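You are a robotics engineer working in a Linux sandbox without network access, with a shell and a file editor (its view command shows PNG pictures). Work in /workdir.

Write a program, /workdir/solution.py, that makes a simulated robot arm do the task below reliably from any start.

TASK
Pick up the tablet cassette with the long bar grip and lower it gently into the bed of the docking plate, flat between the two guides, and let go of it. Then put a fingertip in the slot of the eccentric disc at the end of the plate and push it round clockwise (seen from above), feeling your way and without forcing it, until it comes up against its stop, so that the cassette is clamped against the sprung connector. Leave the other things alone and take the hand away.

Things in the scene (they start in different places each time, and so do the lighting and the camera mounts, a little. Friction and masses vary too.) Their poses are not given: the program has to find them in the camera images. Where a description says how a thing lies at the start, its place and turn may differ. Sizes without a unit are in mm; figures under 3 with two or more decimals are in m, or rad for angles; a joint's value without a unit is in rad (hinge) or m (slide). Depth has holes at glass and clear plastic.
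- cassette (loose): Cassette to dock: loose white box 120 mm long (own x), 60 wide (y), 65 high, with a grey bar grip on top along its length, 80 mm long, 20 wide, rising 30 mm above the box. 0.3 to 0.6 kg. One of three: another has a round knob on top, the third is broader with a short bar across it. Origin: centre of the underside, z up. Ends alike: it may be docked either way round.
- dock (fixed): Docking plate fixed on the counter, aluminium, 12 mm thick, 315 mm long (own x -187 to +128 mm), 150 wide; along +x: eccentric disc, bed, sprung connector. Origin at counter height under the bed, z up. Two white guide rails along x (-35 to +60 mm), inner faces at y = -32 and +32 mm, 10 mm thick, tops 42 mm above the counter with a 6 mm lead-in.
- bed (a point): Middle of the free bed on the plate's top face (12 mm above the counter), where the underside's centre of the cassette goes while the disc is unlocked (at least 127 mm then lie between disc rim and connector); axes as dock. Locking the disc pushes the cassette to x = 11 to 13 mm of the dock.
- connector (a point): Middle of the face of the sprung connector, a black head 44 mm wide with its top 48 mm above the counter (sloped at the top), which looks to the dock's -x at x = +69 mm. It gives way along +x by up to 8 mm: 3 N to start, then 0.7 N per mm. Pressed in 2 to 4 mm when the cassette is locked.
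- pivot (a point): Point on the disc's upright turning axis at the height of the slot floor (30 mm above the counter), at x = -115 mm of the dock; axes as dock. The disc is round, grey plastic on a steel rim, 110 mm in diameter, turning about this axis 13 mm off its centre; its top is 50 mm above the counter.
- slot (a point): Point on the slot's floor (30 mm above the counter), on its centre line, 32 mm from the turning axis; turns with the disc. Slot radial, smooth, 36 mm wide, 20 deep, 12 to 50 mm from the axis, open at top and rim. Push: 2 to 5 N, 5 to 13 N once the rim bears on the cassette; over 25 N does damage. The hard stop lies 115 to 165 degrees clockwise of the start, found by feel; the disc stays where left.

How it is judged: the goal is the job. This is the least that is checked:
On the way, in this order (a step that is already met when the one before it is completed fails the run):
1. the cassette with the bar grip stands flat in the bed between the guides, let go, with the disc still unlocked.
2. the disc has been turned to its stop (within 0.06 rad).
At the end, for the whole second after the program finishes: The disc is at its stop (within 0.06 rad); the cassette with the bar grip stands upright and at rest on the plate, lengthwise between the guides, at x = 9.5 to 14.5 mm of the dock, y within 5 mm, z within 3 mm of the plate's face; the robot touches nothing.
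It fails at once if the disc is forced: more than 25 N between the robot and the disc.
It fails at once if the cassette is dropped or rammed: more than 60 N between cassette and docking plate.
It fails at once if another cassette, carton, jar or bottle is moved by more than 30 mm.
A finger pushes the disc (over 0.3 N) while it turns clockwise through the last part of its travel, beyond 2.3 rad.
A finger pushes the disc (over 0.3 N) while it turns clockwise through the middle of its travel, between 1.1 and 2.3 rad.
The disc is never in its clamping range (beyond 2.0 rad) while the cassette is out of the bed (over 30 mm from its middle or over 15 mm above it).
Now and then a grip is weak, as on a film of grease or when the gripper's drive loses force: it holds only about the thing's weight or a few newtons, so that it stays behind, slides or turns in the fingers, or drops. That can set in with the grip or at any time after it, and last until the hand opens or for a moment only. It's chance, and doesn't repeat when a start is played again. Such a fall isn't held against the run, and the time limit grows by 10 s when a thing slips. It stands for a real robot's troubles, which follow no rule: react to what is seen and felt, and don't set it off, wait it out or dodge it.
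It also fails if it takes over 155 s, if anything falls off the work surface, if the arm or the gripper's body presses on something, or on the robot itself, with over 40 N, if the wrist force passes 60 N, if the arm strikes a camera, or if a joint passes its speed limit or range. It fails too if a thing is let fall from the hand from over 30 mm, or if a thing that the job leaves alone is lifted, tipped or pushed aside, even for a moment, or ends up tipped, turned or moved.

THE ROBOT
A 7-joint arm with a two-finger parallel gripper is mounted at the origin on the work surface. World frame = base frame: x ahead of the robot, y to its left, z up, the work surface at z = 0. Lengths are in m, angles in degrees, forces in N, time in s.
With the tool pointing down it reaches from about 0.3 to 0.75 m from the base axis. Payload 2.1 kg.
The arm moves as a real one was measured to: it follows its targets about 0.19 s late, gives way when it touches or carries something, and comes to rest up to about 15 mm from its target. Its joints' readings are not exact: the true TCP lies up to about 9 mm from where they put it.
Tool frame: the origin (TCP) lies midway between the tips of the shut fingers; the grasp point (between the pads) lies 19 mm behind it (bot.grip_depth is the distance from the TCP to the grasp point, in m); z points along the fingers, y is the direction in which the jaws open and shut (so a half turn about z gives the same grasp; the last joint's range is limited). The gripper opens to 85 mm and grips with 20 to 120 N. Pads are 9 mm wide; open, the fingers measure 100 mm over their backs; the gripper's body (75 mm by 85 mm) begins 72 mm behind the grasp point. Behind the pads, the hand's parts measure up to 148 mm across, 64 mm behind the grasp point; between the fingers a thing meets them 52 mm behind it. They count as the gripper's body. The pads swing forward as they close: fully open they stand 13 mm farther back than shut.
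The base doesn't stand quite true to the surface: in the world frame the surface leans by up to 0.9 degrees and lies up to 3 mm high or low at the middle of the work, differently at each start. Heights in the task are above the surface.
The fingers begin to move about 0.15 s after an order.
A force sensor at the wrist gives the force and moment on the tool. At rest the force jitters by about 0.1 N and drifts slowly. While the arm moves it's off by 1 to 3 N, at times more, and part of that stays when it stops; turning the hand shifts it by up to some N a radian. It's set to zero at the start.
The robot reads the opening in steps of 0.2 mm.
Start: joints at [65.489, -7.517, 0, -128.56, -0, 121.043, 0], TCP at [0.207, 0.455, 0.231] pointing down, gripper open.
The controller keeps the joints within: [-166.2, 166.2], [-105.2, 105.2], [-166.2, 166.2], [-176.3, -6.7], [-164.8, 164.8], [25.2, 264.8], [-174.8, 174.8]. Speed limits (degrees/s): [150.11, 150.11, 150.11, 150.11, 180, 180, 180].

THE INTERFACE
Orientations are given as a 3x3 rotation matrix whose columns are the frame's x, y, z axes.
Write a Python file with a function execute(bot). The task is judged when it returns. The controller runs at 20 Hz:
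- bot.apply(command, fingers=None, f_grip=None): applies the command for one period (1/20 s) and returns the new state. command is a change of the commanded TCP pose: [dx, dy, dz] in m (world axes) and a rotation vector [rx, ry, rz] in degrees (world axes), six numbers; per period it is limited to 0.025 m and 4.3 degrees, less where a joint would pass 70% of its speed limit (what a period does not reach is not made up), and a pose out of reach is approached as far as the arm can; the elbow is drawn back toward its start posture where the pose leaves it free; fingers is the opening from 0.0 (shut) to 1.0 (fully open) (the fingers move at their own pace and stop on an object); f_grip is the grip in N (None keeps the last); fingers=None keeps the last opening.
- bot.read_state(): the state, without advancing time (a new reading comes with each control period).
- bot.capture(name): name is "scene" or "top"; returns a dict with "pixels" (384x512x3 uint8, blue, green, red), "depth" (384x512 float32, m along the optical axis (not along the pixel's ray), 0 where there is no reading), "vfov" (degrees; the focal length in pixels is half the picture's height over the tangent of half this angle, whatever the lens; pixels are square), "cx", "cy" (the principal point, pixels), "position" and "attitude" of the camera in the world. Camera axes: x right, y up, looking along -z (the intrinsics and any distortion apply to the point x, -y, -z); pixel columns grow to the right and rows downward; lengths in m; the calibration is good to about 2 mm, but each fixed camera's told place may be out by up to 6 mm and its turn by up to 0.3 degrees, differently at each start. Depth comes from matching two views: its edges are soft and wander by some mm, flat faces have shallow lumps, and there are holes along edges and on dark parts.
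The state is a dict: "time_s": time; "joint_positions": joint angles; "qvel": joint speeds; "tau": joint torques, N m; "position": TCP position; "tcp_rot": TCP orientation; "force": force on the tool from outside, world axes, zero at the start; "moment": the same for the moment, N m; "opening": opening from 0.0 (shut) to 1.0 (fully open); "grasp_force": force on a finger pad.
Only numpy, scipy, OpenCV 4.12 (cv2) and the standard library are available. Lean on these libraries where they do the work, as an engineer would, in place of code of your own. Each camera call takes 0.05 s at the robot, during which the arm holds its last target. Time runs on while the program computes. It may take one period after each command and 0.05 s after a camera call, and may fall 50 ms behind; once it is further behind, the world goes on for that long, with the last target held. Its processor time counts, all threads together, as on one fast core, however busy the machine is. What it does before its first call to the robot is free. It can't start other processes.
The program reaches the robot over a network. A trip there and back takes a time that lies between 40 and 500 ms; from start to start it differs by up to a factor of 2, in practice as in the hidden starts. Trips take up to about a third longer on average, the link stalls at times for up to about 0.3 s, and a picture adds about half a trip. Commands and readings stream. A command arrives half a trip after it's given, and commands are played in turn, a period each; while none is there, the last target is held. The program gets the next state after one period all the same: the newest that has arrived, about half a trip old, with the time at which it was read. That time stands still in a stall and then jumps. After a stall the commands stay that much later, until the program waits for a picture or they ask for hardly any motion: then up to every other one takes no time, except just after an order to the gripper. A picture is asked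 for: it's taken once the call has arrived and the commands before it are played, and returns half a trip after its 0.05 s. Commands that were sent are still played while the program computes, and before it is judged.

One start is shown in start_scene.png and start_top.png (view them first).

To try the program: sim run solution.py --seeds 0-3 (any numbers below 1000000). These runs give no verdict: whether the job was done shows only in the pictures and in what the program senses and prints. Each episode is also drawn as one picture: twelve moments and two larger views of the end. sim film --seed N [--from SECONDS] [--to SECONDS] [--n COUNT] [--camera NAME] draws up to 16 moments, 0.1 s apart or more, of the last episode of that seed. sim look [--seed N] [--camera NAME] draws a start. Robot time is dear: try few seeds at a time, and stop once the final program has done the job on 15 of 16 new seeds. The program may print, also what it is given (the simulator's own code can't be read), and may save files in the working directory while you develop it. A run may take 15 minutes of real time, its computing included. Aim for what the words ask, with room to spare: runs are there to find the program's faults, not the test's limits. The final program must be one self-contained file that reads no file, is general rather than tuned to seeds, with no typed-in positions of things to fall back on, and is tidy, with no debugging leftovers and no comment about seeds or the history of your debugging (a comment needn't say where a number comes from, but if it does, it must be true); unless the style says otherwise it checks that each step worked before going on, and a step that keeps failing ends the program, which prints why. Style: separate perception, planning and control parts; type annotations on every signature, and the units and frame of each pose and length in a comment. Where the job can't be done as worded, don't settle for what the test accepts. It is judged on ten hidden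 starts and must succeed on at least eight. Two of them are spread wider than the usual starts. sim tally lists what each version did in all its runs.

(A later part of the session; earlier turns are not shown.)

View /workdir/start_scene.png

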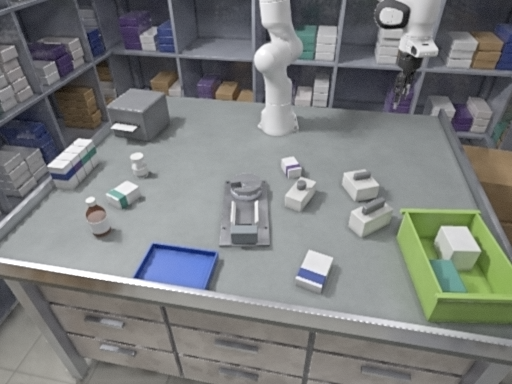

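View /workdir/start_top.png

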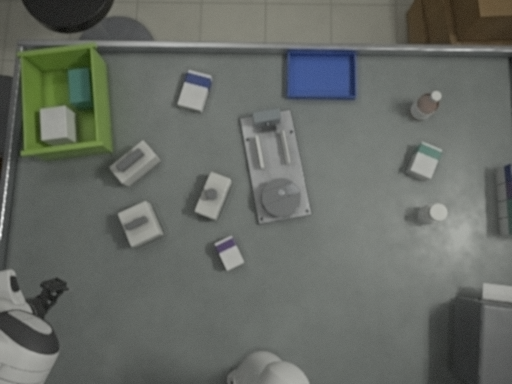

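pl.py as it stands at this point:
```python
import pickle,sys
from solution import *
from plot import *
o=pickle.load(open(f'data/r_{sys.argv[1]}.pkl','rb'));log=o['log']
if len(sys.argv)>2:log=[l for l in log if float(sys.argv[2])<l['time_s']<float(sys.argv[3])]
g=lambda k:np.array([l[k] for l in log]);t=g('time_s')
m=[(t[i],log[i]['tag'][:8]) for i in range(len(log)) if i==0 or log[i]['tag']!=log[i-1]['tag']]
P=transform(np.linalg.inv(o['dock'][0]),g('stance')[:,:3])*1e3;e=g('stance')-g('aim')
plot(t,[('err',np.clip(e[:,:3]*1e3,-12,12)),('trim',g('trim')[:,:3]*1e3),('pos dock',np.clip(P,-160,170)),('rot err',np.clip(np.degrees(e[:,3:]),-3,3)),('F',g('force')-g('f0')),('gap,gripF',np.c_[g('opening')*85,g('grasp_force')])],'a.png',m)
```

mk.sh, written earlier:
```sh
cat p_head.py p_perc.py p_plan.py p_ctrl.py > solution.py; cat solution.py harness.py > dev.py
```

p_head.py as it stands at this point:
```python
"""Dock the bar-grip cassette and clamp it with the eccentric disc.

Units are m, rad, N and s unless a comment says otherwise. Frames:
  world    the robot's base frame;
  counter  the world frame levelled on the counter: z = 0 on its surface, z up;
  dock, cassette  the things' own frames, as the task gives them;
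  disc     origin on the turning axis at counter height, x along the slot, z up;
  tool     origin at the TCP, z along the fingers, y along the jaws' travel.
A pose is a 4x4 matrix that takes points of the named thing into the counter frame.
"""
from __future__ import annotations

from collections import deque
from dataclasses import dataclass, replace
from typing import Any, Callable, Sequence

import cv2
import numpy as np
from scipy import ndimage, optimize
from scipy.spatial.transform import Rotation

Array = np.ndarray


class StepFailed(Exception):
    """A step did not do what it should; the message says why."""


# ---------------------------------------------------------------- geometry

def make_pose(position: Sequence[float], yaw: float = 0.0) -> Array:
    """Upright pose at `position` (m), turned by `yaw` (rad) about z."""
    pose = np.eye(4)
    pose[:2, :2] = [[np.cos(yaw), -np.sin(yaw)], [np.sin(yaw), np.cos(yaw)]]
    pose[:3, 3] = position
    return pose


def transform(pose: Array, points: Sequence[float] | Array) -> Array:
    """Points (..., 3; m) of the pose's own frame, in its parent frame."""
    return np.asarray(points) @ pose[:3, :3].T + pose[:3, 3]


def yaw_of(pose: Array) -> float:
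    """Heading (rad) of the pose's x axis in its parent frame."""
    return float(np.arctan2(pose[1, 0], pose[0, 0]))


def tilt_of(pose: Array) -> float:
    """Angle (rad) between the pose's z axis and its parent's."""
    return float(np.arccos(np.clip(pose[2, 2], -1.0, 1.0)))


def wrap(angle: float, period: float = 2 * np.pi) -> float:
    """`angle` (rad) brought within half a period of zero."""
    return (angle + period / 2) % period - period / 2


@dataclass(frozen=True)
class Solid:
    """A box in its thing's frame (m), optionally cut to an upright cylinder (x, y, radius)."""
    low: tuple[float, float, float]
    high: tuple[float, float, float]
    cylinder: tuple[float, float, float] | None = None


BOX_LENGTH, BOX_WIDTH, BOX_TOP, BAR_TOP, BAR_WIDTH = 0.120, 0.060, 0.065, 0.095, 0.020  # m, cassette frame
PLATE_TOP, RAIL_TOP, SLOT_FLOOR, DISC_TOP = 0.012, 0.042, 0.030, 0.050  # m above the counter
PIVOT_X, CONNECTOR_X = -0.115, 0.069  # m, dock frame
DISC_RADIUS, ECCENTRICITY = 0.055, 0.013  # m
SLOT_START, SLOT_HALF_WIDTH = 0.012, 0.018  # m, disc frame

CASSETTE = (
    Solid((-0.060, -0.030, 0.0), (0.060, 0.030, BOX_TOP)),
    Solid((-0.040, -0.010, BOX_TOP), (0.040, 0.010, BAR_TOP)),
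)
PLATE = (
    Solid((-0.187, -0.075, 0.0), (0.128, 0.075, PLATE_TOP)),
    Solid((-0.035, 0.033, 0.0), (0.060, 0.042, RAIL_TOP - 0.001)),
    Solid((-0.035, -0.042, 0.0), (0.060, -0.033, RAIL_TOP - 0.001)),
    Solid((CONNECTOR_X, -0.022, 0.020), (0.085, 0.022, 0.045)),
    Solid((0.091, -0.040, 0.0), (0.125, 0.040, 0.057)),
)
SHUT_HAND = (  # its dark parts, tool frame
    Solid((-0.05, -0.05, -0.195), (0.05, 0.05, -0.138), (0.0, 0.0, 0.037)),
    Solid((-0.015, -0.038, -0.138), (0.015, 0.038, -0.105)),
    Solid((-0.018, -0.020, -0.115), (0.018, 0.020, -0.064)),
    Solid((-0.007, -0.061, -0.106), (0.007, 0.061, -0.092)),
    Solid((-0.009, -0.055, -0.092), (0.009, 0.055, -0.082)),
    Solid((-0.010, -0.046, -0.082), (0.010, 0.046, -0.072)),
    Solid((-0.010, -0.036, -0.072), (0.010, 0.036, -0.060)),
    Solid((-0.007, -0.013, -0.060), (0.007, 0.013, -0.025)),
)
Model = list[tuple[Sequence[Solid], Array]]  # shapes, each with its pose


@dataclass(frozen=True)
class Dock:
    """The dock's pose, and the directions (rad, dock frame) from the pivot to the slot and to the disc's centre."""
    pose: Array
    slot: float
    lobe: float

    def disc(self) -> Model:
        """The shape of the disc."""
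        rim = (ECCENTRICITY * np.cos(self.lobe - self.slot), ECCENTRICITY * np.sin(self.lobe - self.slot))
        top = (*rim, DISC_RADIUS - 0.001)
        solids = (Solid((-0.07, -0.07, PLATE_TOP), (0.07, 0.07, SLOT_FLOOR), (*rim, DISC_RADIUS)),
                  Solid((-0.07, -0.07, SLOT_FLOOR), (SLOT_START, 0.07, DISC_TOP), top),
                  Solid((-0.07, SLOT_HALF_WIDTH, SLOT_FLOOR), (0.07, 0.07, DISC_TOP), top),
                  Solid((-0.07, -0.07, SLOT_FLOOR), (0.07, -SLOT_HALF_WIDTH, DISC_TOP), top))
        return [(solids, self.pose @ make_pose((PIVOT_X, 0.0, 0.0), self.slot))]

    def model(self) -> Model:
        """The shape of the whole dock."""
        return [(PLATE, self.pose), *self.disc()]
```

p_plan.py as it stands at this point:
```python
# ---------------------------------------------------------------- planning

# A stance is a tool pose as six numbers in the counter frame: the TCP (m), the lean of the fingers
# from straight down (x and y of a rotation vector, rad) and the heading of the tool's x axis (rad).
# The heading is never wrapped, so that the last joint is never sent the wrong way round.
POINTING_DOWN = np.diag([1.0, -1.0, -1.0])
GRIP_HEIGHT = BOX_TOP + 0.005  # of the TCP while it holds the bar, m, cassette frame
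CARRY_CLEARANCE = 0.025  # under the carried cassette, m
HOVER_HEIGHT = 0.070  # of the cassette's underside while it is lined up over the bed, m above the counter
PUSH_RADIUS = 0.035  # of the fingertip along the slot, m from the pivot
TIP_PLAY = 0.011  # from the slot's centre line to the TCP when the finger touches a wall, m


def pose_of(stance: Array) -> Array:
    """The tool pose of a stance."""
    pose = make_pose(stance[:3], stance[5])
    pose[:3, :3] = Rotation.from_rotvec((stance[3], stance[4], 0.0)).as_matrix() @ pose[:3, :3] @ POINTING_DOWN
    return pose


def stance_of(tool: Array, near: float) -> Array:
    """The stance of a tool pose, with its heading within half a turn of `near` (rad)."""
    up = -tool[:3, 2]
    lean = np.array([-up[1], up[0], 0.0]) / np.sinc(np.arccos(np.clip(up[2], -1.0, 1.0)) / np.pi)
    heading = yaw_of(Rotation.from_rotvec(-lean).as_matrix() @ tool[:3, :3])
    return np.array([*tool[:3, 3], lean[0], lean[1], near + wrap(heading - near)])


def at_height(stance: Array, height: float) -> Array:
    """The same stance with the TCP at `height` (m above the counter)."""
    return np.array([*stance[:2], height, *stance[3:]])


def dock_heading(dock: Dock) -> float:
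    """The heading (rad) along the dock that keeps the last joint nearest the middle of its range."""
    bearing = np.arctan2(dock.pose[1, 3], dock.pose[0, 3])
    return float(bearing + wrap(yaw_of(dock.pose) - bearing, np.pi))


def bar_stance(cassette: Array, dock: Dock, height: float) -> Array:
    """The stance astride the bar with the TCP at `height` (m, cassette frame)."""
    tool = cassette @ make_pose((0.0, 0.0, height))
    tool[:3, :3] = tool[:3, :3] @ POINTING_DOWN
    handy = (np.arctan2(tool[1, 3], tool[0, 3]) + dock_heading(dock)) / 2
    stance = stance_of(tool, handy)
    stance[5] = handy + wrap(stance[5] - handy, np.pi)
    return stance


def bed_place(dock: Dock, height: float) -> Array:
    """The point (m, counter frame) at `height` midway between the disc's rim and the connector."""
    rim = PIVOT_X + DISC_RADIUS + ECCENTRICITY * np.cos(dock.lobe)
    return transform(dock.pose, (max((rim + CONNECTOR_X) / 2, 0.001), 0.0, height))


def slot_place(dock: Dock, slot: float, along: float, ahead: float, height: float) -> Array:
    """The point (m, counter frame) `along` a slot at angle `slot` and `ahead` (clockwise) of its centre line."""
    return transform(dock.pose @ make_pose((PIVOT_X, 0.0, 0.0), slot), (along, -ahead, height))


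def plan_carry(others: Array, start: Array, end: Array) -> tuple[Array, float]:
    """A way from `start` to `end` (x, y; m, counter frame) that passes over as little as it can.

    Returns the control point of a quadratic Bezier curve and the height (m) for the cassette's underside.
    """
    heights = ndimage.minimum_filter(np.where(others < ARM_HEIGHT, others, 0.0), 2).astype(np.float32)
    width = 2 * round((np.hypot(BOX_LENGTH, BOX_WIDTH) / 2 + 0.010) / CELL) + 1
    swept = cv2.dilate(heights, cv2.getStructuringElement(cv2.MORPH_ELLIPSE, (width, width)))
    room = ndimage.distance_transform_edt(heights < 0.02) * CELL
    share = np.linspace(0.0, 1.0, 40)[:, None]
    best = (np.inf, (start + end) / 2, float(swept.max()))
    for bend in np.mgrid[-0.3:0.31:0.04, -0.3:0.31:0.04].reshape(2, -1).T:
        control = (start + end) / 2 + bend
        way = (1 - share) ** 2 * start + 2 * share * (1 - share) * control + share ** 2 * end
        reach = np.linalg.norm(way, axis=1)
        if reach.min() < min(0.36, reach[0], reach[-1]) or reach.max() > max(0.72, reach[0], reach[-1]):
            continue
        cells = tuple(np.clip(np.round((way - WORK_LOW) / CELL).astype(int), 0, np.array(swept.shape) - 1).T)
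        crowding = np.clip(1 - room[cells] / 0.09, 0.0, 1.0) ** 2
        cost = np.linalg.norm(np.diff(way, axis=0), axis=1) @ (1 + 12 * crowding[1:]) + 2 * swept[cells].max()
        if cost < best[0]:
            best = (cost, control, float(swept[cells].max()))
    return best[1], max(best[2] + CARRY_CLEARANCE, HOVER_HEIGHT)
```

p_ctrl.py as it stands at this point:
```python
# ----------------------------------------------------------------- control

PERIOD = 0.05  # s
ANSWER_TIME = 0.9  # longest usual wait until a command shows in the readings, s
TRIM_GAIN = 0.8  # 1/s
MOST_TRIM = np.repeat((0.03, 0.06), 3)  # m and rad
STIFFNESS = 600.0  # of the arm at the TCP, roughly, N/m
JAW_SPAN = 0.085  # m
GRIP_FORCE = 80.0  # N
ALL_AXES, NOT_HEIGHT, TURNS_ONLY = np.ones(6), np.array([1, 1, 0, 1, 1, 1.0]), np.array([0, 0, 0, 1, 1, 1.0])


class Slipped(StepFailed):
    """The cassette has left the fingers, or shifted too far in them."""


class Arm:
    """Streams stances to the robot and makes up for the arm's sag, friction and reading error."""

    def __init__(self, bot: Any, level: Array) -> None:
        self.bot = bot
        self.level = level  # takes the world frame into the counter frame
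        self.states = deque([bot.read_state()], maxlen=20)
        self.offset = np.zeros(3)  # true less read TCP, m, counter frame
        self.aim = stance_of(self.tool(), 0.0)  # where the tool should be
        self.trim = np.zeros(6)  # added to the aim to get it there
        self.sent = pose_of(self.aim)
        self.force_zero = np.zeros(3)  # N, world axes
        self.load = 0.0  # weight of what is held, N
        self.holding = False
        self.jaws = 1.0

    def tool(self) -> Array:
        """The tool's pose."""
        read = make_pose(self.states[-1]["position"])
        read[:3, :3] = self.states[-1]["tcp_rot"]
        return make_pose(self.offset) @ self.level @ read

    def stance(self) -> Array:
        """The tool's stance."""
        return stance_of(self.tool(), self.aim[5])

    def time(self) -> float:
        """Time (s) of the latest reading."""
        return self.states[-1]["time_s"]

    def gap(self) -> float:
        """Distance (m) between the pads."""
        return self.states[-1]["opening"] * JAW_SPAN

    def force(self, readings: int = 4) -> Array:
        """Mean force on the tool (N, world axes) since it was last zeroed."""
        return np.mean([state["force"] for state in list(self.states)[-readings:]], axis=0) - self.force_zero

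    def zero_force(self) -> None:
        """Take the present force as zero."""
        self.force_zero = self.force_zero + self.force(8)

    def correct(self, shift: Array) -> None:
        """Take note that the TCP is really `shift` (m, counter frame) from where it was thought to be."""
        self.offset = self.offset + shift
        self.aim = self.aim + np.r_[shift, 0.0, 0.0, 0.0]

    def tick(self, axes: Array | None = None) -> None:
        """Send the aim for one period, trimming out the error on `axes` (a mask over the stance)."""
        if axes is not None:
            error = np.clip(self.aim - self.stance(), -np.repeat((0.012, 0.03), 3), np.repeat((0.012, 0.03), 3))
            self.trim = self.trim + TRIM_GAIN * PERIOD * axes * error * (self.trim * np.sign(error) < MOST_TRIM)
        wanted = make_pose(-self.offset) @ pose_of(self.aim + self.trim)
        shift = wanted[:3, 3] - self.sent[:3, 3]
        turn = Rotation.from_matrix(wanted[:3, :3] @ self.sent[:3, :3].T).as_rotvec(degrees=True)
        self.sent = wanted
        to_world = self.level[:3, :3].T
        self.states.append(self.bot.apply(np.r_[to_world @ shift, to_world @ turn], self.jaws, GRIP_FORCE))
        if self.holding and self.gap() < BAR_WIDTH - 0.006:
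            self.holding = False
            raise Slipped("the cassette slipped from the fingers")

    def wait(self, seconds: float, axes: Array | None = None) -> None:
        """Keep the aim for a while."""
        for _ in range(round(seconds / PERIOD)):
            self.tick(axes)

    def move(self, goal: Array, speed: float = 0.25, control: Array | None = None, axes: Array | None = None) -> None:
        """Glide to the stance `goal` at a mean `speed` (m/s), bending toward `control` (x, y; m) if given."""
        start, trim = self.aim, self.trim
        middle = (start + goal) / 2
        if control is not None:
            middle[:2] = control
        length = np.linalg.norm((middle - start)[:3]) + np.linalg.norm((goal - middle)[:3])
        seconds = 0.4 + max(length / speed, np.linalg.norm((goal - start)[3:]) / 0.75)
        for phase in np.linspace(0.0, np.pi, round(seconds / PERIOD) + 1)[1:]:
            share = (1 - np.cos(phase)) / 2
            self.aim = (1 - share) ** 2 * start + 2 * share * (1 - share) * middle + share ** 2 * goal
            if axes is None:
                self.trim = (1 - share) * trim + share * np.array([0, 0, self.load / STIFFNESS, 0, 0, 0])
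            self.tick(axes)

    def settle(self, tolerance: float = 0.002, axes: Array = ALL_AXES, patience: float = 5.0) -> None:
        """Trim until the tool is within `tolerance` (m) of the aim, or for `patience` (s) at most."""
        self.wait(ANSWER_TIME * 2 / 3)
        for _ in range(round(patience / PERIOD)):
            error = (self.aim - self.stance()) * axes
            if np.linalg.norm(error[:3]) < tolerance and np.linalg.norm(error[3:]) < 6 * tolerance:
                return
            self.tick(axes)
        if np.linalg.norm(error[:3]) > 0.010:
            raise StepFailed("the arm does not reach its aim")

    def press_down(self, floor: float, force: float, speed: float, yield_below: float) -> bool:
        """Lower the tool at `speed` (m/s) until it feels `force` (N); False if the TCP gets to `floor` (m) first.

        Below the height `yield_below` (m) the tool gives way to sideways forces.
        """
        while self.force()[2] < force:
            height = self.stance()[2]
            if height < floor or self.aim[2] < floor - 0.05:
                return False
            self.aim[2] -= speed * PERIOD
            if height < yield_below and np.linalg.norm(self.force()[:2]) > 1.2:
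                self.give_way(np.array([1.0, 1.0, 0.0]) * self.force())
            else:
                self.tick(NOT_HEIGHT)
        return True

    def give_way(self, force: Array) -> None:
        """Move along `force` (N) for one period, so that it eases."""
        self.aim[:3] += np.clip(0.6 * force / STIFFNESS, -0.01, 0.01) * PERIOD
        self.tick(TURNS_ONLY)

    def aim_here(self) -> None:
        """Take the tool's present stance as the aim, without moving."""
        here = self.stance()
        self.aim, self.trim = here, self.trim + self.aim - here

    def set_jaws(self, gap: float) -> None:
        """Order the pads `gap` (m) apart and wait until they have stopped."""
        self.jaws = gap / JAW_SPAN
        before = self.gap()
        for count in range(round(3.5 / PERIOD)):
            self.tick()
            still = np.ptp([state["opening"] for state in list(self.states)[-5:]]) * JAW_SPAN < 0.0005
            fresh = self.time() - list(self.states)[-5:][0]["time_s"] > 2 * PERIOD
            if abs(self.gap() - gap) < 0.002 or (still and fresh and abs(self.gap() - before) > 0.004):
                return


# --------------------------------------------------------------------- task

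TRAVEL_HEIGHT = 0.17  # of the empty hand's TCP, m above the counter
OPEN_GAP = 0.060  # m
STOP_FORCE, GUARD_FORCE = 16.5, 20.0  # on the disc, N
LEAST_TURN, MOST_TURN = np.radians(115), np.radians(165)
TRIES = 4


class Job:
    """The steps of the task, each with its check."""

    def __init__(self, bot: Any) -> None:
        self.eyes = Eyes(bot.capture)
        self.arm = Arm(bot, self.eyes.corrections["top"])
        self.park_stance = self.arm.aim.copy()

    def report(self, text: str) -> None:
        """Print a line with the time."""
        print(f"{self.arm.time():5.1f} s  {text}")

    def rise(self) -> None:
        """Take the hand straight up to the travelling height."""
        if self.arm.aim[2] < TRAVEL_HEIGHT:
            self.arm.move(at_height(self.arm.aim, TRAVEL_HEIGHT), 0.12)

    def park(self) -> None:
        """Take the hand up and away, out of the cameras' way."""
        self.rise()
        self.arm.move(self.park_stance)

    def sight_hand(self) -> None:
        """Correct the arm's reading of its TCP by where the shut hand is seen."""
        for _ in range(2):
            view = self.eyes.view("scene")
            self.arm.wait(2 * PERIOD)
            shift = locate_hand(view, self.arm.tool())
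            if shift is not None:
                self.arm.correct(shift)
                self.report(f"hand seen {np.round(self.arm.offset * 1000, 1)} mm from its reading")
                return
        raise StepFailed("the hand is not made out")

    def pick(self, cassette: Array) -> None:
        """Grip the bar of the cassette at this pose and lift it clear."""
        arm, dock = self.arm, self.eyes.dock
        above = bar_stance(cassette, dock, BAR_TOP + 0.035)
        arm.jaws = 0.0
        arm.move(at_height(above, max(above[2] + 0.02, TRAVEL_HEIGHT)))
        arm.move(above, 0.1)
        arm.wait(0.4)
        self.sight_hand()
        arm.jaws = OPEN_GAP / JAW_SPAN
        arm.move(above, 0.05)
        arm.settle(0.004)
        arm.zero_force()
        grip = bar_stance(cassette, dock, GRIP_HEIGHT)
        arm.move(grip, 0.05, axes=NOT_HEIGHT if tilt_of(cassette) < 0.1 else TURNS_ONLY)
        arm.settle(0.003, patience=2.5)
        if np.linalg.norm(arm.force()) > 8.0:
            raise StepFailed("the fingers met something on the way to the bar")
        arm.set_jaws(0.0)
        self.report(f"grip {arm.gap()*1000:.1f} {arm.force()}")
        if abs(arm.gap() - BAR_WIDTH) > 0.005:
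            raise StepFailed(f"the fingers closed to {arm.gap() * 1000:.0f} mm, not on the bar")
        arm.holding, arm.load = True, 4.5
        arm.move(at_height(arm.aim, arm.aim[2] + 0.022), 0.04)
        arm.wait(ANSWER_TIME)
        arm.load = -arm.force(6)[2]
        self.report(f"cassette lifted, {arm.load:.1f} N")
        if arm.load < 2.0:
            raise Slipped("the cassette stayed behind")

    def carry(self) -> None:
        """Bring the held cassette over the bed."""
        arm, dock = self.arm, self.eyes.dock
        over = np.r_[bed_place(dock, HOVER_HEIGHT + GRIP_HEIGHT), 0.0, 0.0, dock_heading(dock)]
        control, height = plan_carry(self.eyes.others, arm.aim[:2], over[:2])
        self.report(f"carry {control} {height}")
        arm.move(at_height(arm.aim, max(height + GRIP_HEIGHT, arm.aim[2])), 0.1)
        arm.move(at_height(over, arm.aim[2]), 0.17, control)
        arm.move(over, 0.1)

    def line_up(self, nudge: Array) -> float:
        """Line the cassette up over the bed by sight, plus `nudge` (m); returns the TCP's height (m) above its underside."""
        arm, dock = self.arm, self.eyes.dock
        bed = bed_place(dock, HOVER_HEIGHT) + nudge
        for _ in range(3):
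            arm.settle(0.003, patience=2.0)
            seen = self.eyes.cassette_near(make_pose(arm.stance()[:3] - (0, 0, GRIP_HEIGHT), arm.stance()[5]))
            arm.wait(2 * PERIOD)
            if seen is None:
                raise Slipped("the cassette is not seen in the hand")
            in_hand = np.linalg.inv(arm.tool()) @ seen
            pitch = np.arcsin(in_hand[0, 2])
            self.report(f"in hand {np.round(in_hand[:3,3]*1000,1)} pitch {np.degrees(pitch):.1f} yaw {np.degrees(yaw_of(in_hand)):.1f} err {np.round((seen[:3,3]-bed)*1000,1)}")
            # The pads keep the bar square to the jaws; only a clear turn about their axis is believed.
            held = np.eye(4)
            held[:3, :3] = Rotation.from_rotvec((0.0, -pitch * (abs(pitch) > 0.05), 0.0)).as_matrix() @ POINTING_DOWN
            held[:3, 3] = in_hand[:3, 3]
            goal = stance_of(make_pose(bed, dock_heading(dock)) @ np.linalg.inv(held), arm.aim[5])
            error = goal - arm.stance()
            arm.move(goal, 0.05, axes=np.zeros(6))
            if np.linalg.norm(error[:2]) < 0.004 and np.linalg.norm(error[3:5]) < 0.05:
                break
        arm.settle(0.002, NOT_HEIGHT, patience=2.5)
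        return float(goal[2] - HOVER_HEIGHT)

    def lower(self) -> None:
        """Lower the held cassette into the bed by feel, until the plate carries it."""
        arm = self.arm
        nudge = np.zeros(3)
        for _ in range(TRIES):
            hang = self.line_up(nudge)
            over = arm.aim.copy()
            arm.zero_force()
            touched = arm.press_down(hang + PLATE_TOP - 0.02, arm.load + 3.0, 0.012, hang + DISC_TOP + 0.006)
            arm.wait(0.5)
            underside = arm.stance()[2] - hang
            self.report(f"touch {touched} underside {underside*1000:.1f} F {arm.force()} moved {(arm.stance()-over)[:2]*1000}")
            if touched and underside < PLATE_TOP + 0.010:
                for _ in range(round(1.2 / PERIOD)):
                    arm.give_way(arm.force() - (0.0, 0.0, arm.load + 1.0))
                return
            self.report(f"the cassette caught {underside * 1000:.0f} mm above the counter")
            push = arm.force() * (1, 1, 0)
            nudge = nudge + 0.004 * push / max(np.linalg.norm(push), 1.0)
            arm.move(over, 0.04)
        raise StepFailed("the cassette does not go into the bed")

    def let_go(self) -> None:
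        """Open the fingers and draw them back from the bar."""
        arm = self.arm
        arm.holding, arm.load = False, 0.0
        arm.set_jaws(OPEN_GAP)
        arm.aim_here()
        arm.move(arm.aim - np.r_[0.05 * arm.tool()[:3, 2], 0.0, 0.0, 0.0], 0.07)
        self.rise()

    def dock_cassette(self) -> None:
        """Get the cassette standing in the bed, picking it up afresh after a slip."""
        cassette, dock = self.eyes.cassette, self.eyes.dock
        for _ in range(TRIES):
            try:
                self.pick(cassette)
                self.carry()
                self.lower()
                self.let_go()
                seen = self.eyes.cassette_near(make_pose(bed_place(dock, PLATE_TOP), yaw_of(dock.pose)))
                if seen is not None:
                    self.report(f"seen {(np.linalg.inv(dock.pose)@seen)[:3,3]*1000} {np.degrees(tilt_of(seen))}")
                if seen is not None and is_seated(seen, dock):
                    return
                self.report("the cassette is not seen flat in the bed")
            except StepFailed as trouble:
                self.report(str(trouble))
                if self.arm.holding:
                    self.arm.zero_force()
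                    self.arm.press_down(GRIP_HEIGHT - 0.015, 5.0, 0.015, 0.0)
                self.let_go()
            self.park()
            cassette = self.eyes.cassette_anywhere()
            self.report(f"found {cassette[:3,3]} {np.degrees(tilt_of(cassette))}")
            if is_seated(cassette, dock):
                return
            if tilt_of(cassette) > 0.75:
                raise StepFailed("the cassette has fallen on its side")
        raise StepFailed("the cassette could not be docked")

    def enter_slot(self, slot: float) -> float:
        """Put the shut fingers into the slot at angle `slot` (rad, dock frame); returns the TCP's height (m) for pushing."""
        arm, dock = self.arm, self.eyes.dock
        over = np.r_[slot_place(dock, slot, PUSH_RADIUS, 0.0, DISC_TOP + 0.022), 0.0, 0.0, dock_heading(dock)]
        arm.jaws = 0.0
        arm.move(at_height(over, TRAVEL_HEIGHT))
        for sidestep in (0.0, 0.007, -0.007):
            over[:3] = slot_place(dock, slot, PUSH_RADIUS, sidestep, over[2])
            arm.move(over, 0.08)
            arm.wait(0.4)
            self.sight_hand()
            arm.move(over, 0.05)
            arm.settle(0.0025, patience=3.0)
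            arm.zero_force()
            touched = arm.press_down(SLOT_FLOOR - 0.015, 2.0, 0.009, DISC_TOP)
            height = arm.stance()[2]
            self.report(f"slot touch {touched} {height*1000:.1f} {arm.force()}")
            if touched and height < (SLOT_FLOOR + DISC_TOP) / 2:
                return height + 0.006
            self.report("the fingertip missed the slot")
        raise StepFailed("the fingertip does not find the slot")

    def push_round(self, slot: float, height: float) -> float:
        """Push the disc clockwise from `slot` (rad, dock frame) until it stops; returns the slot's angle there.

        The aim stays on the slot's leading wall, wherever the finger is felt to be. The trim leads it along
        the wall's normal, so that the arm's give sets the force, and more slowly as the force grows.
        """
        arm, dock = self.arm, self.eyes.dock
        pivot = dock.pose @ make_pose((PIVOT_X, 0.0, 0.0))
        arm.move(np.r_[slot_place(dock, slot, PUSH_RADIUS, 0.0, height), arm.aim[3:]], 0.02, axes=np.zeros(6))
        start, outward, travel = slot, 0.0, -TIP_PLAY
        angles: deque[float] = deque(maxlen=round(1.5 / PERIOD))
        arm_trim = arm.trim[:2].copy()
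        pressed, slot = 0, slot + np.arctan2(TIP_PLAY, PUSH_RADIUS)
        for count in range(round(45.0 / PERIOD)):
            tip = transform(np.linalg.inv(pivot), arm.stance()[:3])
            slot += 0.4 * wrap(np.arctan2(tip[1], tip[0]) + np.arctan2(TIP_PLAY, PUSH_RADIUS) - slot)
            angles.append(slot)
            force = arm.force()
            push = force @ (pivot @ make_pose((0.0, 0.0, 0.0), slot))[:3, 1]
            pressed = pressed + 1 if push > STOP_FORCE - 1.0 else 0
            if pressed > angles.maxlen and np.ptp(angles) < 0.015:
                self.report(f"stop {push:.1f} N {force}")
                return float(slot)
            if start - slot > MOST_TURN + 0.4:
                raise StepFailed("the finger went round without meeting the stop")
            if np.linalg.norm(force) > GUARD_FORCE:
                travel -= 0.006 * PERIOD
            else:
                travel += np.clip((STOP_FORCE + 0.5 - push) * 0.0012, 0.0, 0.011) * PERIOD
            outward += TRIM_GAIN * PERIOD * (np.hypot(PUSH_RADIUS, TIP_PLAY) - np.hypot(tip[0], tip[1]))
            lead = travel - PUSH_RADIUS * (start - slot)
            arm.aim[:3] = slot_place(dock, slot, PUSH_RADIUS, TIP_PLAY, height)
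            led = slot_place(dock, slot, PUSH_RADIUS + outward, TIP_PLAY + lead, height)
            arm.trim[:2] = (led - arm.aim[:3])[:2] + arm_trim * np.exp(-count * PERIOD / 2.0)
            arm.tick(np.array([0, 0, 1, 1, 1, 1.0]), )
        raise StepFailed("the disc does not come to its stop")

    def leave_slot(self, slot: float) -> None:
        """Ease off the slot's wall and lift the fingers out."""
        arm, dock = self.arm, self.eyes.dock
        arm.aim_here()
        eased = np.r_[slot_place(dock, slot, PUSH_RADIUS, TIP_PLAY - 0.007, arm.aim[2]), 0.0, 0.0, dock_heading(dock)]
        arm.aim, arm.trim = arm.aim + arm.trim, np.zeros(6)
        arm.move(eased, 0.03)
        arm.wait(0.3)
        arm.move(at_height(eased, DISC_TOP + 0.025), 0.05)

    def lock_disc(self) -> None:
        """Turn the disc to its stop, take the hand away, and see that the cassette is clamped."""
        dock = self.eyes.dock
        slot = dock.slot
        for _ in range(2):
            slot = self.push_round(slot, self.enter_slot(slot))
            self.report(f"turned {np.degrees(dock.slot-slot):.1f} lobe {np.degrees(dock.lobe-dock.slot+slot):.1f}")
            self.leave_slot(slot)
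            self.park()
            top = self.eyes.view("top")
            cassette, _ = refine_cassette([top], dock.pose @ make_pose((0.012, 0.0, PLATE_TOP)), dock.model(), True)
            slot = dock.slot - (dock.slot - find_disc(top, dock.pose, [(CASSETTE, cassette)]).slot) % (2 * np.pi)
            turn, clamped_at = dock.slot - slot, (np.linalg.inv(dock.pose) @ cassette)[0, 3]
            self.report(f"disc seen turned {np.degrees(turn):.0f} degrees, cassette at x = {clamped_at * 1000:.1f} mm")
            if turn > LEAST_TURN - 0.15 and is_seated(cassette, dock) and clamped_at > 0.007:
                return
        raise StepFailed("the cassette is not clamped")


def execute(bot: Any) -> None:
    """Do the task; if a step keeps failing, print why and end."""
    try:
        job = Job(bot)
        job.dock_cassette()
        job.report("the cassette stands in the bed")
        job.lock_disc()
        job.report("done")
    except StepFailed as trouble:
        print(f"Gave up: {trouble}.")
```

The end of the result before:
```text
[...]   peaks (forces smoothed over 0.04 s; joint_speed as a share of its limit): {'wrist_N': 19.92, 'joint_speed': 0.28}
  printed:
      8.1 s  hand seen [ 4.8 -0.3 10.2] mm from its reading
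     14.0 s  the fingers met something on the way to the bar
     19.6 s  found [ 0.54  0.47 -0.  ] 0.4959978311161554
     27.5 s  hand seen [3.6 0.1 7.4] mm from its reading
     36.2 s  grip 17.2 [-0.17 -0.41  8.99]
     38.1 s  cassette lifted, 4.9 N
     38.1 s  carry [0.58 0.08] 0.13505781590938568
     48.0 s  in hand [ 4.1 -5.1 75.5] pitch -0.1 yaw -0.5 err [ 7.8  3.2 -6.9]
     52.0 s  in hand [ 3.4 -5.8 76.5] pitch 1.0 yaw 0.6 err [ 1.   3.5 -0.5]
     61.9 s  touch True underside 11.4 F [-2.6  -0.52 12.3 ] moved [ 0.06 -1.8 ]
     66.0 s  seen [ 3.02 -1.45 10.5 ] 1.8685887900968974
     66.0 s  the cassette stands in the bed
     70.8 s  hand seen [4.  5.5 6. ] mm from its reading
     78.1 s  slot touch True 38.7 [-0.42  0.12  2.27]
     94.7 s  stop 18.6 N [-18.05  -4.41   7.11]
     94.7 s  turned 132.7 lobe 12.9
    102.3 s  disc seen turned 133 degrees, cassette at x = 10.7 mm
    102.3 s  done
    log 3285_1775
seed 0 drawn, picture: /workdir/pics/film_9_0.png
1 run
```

```bash
cd /workdir; python3 pl.py 3285_1775
```

View /workdir/a.png

View /workdir/pics/film_9_0.png

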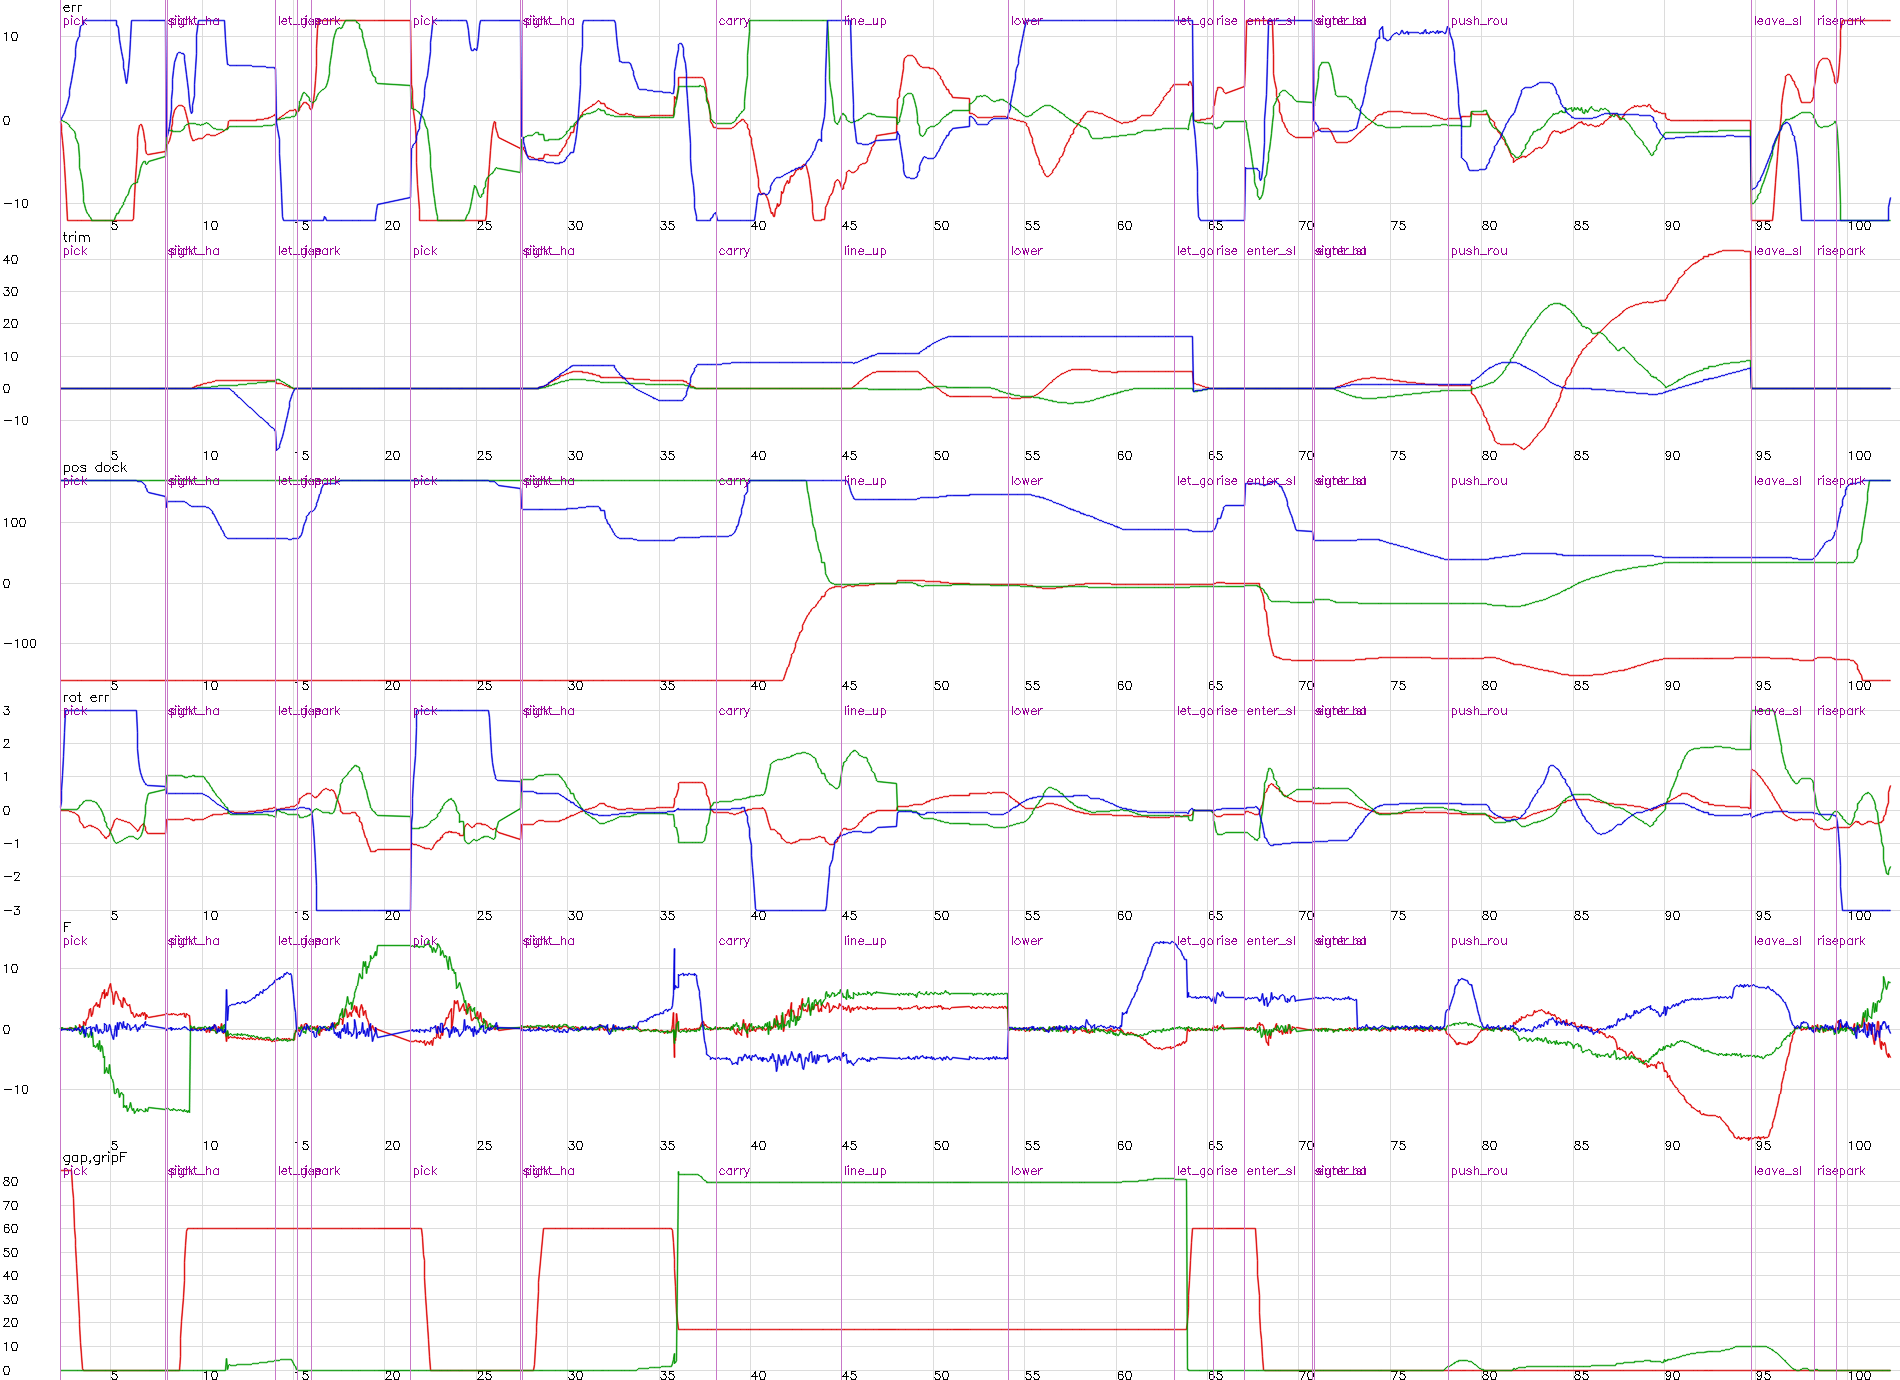

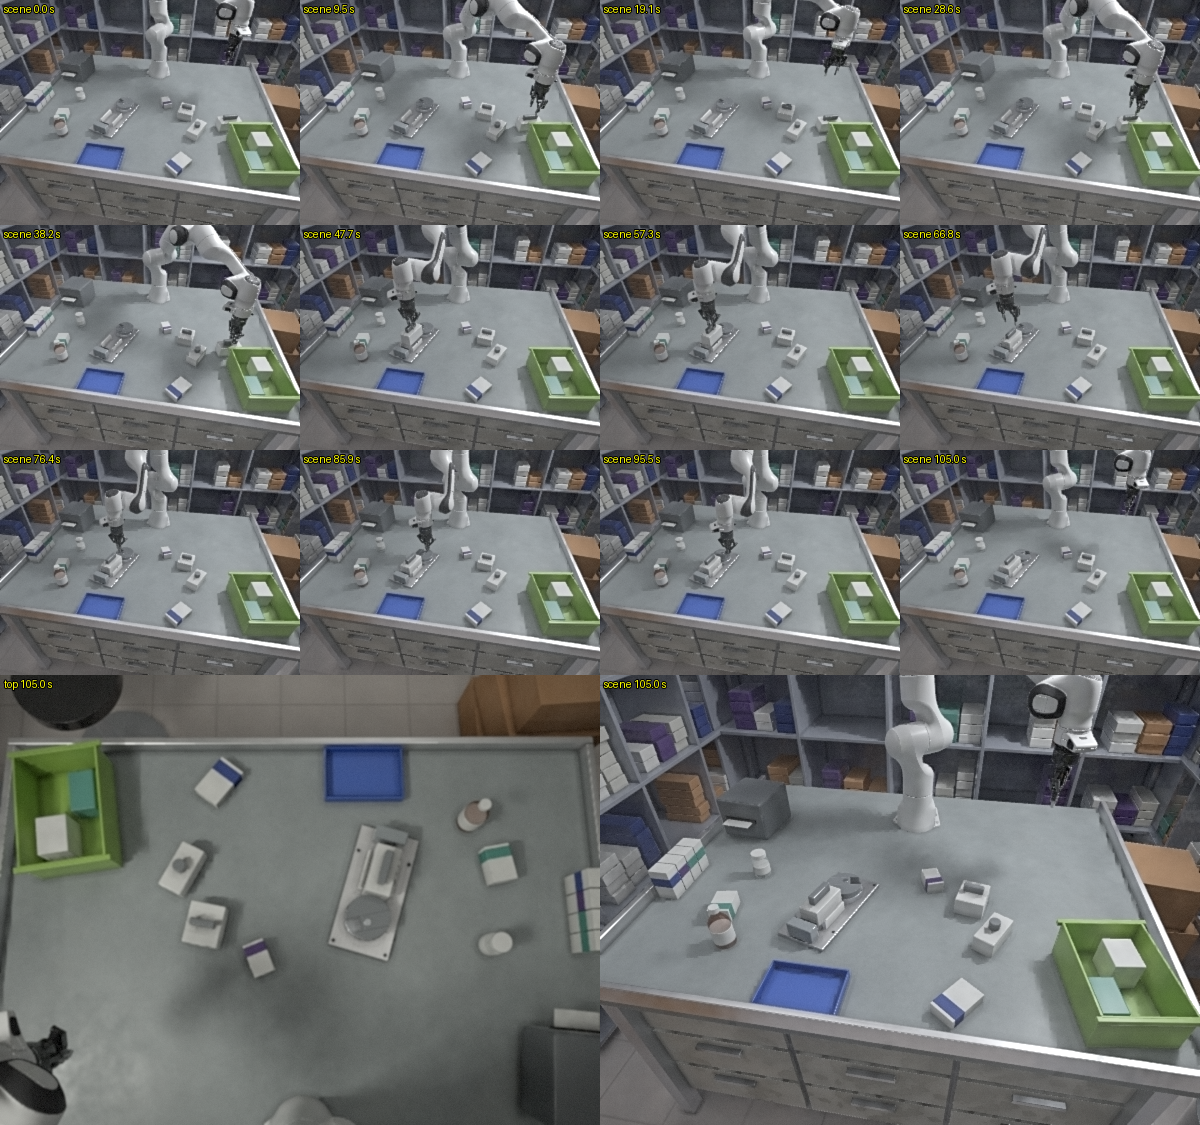

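```bash
cd /workdir; python3 - <<'E'
import re
s=open('p_head.py').read()
a=s.index('SHUT_HAND');b=s.index('Model = list[')
s=s[:a]+'''SHUT_HAND = (  # its dark parts, tool frame
    Solid((-0.05, -0.05, -0.200), (0.05, 0.05, -0.148), (0.0, 0.0, 0.037)),
    Solid((-0.015, -0.038, -0.148), (0.015, 0.038, -0.112)),
    Solid((-0.018, -0.020, -0.122), (0.018, 0.020, -0.072)),
    Solid((-0.007, -0.061, -0.113), (0.007, 0.061, -0.099)),
    Solid((-0.009, -0.055, -0.099), (0.009, 0.055, -0.089)),
    Solid((-0.010, -0.046, -0.089), (0.010, 0.046, -0.079)),
    Solid((-0.010, -0.036, -0.079), (0.010, 0.036, -0.067)),
    Solid((-0.007, -0.013, -0.067), (0.007, 0.013, -0.035)),
)
'''+s[b:]
open('p_head.py','w').write(s)

s=open('p_plan.py').read()
a=s.index('def plan_carry')
s=s[:a]+'''def plan_carry(others: Array, start: Array, end: Array) -> Array:
    """Stances that carry the cassette from above stance `start` to stance `end`.

    Of a family of curves it takes the one that best keeps off the other things (a height map, m),
    and stays as low along it as they allow, since a cassette may slip.
    """
    heights = ndimage.minimum_filter(np.where(others < ARM_HEIGHT, others, 0.0), 2).astype(np.float32)
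    width = 2 * round((np.hypot(BOX_LENGTH, BOX_WIDTH) / 2 + 0.015) / CELL) + 1
    swept = cv2.dilate(heights, cv2.getStructuringElement(cv2.MORPH_ELLIPSE, (width, width)))
    crowding = np.clip(1 - ndimage.distance_transform_edt(heights < 0.02) * CELL / 0.10, 0.0, 1.0) ** 2
    share = np.linspace(0.0, 1.0, 60)[:, None]
    straight = start + share * (end - start)

    def cells(way: Array) -> tuple[Array, ...]:
        return tuple(np.clip(np.round((way[:, :2] - WORK_LOW) / CELL).astype(int), 0, np.array(swept.shape) - 1).T)

    def cost(way: Array) -> float:
        reach = np.linalg.norm(way[:, :2], axis=1)
        if reach.min() < min(0.34, reach[0], reach[-1]) or reach.max() > max(0.72, reach[0], reach[-1]):
            return np.inf
        return np.linalg.norm(np.diff(way[:, :2], axis=0), axis=1) @ (1 + 15 * crowding[cells(way)][1:])

    bends = np.mgrid[-0.15:0.16:0.05, -0.15:0.16:0.05].reshape(2, -1).T
    early, late = 6.75 * share * (1 - share) ** 2, 6.75 * share ** 2 * (1 - share)
    way = min((straight + np.pad(early * a + late * b, ((0, 0), (0, 4))) for a in bends for b in bends), key=cost)

    needed = swept[cells(way)] + CARRY_CLEARANCE + GRIP_HEIGHT
    needed[[0, -1]] = np.maximum(needed[[0, -1]], (start[2], end[2]))
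    run = np.r_[0.0, np.cumsum(np.linalg.norm(np.diff(way[:, :2], axis=0), axis=1))]
    way[:, 2] = (needed - 0.6 * np.abs(run[:, None] - run)).max(1)
    return way


'''
s=s.replace("BOX_TOP + 0.005","BOX_TOP + 0.006").replace("CARRY_CLEARANCE = 0.025","CARRY_CLEARANCE = 0.035").replace("HOVER_HEIGHT = 0.070","HOVER_HEIGHT = 0.085")
open('p_plan.py','w').write(s)

s=open('p_ctrl.py').read()
def rep(name,nxt,new):
    global s
    a=s.index('    def '+name+'(');b=s.index('    def '+nxt+'(');s=s[:a]+new+'\n'+s[b:]
rep('move','settle','''    def follow(self, way: Array, speed: float, axes: Array | None = None) -> None:
        """Glide through the stances `way` at a mean `speed` (m/s).

        With `axes` the trim goes on working on those; without, it fades to what the load needs.
        """
        way, trim = np.vstack([self.aim, way]), self.trim
        steps = np.diff(way, axis=0)
        times = np.maximum(np.linalg.norm(steps[:, :3], axis=1) / speed, np.linalg.norm(steps[:, 3:], axis=1) / 0.75)
        times = np.r_[0.0, np.cumsum(times + 1e-6)]
        for phase in np.linspace(0.0, np.pi, round((times[-1] + 0.4) / PERIOD) + 1)[1:]:
            share = (1 - np.cos(phase)) / 2
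            self.aim = np.array([np.interp(share * times[-1], times, column) for column in way.T])
            if axes is None:
                self.trim = (1 - share) * trim + share * np.array([0, 0, self.load / STIFFNESS, 0, 0, 0])
            self.tick(axes)

    def move(self, goal: Array, speed: float = 0.25, axes: Array | None = None) -> None:
        """Glide straight to the stance `goal`; see `follow`."""
        self.follow(goal[None], speed, axes)
''')
rep('press_down','give_way','''    def press_down(self, force: float, speed: float, entry: float, floor: float) -> bool:
        """Lower the tool at up to `speed` (m/s) until it comes to rest against `force` (N).

        It passes the TCP height `entry` (m) only when well on its aim, and below that gives way to
        sideways forces. Returns False if the TCP gets down to `floor` (m) without being stopped.
        """
        heights: deque[float] = deque(maxlen=round(0.6 / PERIOD))
        for _ in range(round(20.0 / PERIOD)):
            stance, felt = self.stance(), self.force()
            heights.append(stance[2])
            if stance[2] < floor:
                return False
            if felt[2] > force and np.ptp(heights) < 0.0005:
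                return True
            pace = np.clip((force + 1.5 - felt[2]) / 5.0, 0.0, 1.0) if felt[2] > 1.0 else 1.0
            if entry < stance[2] < entry + 0.02 and np.linalg.norm((stance - self.aim)[:2]) > 0.003:
                pace = min(pace, 0.25)
            self.aim[2] -= pace * speed * PERIOD
            if stance[2] < entry and np.linalg.norm(felt[:2]) > 1.2:
                self.give_way(felt * (1.0, 1.0, 0.0))
            else:
                self.tick(NOT_HEIGHT)
        raise StepFailed("the hand does not come down")
''')
rep('carry','line_up','''    def carry(self) -> None:
        """Bring the held cassette over the bed."""
        arm, dock = self.arm, self.eyes.dock
        over = np.r_[bed_place(dock, HOVER_HEIGHT + GRIP_HEIGHT), 0.0, 0.0, dock_heading(dock)]
        way = plan_carry(self.eyes.others, arm.aim, over)
        arm.move(way[0], 0.1)
        arm.follow(np.vstack([way, over]), 0.17)
''')
s=s.replace('''            arm.settle(0.003, patience=2.0)
            seen''','''            arm.wait(0.5)
            seen''')
s=s.replace('''            error = goal - arm.stance()
            arm.move(goal, 0.05, axes=np.zeros(6))
            if np.linalg.norm(error[:2]) < 0.004 and np.linalg.norm(error[3:5]) < 0.05:
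                break
        arm.settle(0.002, NOT_HEIGHT, patience=2.5)
''','''            change = goal - arm.aim
            arm.move(at_height(goal, max(goal[2] - 0.005, arm.aim[2])), 0.05, axes=np.zeros(6))
            if np.linalg.norm(change[:2]) < 0.012 and np.linalg.norm(change[3:5]) < 0.05:
                break
        arm.settle(0.004, NOT_HEIGHT, patience=2.0)
''')
s=s.replace("arm.press_down(hang + PLATE_TOP - 0.02, arm.load + 3.0, 0.012, hang + DISC_TOP + 0.006)\n            arm.wait(0.5)","arm.press_down(arm.load + 2.5, 0.012, hang + DISC_TOP + 0.004, hang + PLATE_TOP - 0.02)")
s=s.replace("self.arm.press_down(GRIP_HEIGHT - 0.015, 5.0, 0.015, 0.0)","self.arm.press_down(5.0, 0.015, 0.0, GRIP_HEIGHT - 0.015)")
s=s.replace("arm.press_down(SLOT_FLOOR - 0.015, 2.0, 0.009, DISC_TOP)","arm.press_down(1.5, 0.009, DISC_TOP + 0.002, SLOT_FLOOR - 0.015)").replace("return height + 0.006","return height + 0.005")
s=s.replace("arm.settle(0.0025, patience=3.0)","arm.settle(0.004, NOT_HEIGHT, patience=2.0)").replace("DISC_TOP + 0.022","DISC_TOP + 0.028")
s=s.replace('''        if np.linalg.norm(arm.force()) > 8.0:
''','''        self.report(f"at bar {(arm.stance()-grip)[:3]*1000} {arm.force()}")
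        if np.linalg.norm(arm.force()) > 3.0 and arm.stance()[2] > grip[2] + 0.012:
''').replace("abs(arm.gap() - BAR_WIDTH) > 0.005","abs(arm.gap() - BAR_WIDTH) > 0.006").replace("self.gap() < BAR_WIDTH - 0.006","self.gap() < BAR_WIDTH - 0.008")
a=s.index("            if np.linalg.norm(force) > GUARD_FORCE:");b=s.index("            lead = travel")
s=s[:a]+'''            spare = min(STOP_FORCE - push, GUARD_FORCE - np.linalg.norm(force))
            travel += np.clip(0.0012 * spare, -0.006, 0.010) * PERIOD
            trimming = np.clip(spare / 4.0 - 0.5, 0.0, 1.0)  # near the limit nothing else may add force
            outward += trimming * TRIM_GAIN * PERIOD * (np.hypot(PUSH_RADIUS, TIP_PLAY) - np.hypot(tip[0], tip[1]))
'''+s[b:]
s=s.replace("arm.tick(np.array([0, 0, 1, 1, 1, 1.0]), )","arm.tick(trimming * np.array([0.0, 0.0, 1.0, 0.5, 0.5, 0.5]))").replace("STOP_FORCE, GUARD_FORCE = 16.5, 20.0","STOP_FORCE, GUARD_FORCE = 17.0, 19.5").replace("push > STOP_FORCE - 1.0","push > STOP_FORCE - 1.5")
open('p_ctrl.py','w').write(s)
E
sh mk.sh; sim run dev.py --seeds 1-4
```

```text
seed 1: ran (101.57 s, 0.71 s of it while the program computed)
  peaks (forces smoothed over 0.04 s; joint_speed as a share of its limit): {'wrist_N': 19.99, 'joint_speed': 0.21}
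  printed:
      6.4 s  hand seen [-9.   9.3 -4.2] mm from its reading
     13.6 s  at bar [ 1.12  0.86 -3.33] [ 0.21 -0.04  0.08]
     14.9 s  grip 17.2 [ 0.46 -0.23  1.22]
     16.7 s  cassette lifted, 3.3 N
     20.8 s  in hand [-3.4 -7.3 67.1] pitch 4.8 yaw -1.1 err [-9.3  3.9 -0.2]
     22.8 s  in hand [-3.3 -6.5 67.1] pitch 6.7 yaw -0.5 err [-1.  -4.1 -2.9]
     34.1 s  touch True underside 21.2 F [-1.35  1.27  5.93] moved [4.   1.19]
     38.1 s  seen [ 7.54 -2.39 12.44] 1.3699434875841336
     38.1 s  the cassette stands in the bed
     42.9 s  hand seen [-4.2 10.  -9.3] mm from its reading
     53.7 s  slot touch True 28.7 [-1.16  0.52  3.63]
    Gave up: the disc does not come to its stop.
    log 3247_1990
seed 2: ran (79.9 s, 0.83 s of it while the program computed)
  peaks (forces smoothed over 0.04 s; joint_speed as a share of its limit): {'wrist_N': 17.19, 'joint_speed': 0.28}
  printed:
      7.8 s  hand seen [-0.3 -1.2  7.8] mm from its reading
     11.2 s  at bar [ 0.23 -0.28  1.3 ] [-0.11  0.24 -0.01]
     12.4 s  grip 17.2 [0.13 0.27 1.49]
     14.3 s  cassette lifted, 3.6 N
     20.6 s  in hand [ 4.  -9.3 69.5] pitch 2.9 yaw -4.7 err [10.5  2.5 -7.1]
     33.5 s  touch True underside 14.4 F [-2.1   0.96  6.08] moved [ 3.54 -1.26]
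     37.6 s  seen [ 6.35 -2.66 11.22] 0.6798087748200707
     37.6 s  the cassette stands in the bed
     42.5 s  hand seen [5.7 2.8 5. ] mm from its reading
     50.0 s  slot touch True 33.0 [-1.32  0.33  3.48]
     69.3 s  stop 16.6 N [-14.06   8.98   2.82]
     69.3 s  turned 161.6 lobe -22.7
     77.3 s  disc seen turned 155 degrees, cassette at x = 10.6 mm
     77.3 s  done
    log 3179_2025
seed 3: ran (71.31 s, 0.91 s of it while the program computed)
  peaks (forces smoothed over 0.04 s; joint_speed as a share of its limit): {'wrist_N': 17.75, 'joint_speed': 0.29}
  printed:
      5.5 s  hand seen [-4.3  0.6  6.2] mm from its reading
      9.7 s  at bar [2.18 0.42 0.44] [-0.08 -0.08 -0.05]
     10.8 s  grip 17.0 [-0.69 -0.06  1.81]
     12.6 s  cassette lifted, 4.1 N
     17.9 s  in hand [-0.2 -3.8 69. ] pitch 1.9 yaw -1.8 err [-5.6  3.1 -1.8]
     28.4 s  touch True underside 13.1 F [-1.52  0.33  6.85] moved [ 1.16 -0.52]
     32.3 s  seen [ 5.63  2.94 11.97] 2.518766194939975
     32.3 s  the cassette stands in the bed
     36.5 s  hand seen [1.4 1.4 5.1] mm from its reading
     44.0 s  slot touch True 30.9 [-1.7   0.52  4.3 ]
     61.4 s  stop 16.6 N [-16.54   1.54   6.68]
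     61.4 s  turned 137.0 lobe -37.7
     69.2 s  disc seen turned 134 degrees, cassette at x = 12.6 mm
     69.2 s  done
    log 3173_1970
seed 4: ran (77.23 s, 0.82 s of it while the program computed)
  peaks (forces smoothed over 0.04 s; joint_speed as a share of its limit): {'wrist_N': 17.17, 'joint_speed': 0.3}
  printed:
      6.6 s  hand seen [-5.   5.3 -5.8] mm from its reading
     12.9 s  at bar [-0.06 -0.27  2.81] [0.04 0.11 0.1 ]
     14.1 s  grip 16.8 [-0.97 -0.39  2.23]
     16.0 s  cassette lifted, 4.6 N
     21.2 s  in hand [-2.2 -3.1 71.7] pitch 0.5 yaw -2.8 err [-4.   3.9 -7.8]
     31.2 s  touch True underside 12.1 F [-2.11  0.22  7.17] moved [ 0.49 -0.71]
     35.2 s  seen [ 5.8  -1.12 10.95] 3.041910614326862
     35.2 s  the cassette stands in the bed
     40.0 s  hand seen [-3.   7.2 -7.4] mm from its reading
     48.2 s  slot touch True 31.0 [-1.35  0.49  3.75]
     66.5 s  stop 16.7 N [-15.7    5.65   3.01]
     66.5 s  turned 143.7 lobe -24.4
     74.6 s  disc seen turned 143 degrees, cassette at x = 10.4 mm
     74.6 s  done
    log 3229_2025
seed 1 drawn, picture: /workdir/pics/film_13_1.png
seed 2 drawn, picture: /workdir/pics/film_13_2.png
seed 3 drawn, picture: /workdir/pics/film_13_3.png
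seed 4 drawn, picture: /workdir/pics/film_13_4.png
4 run
```

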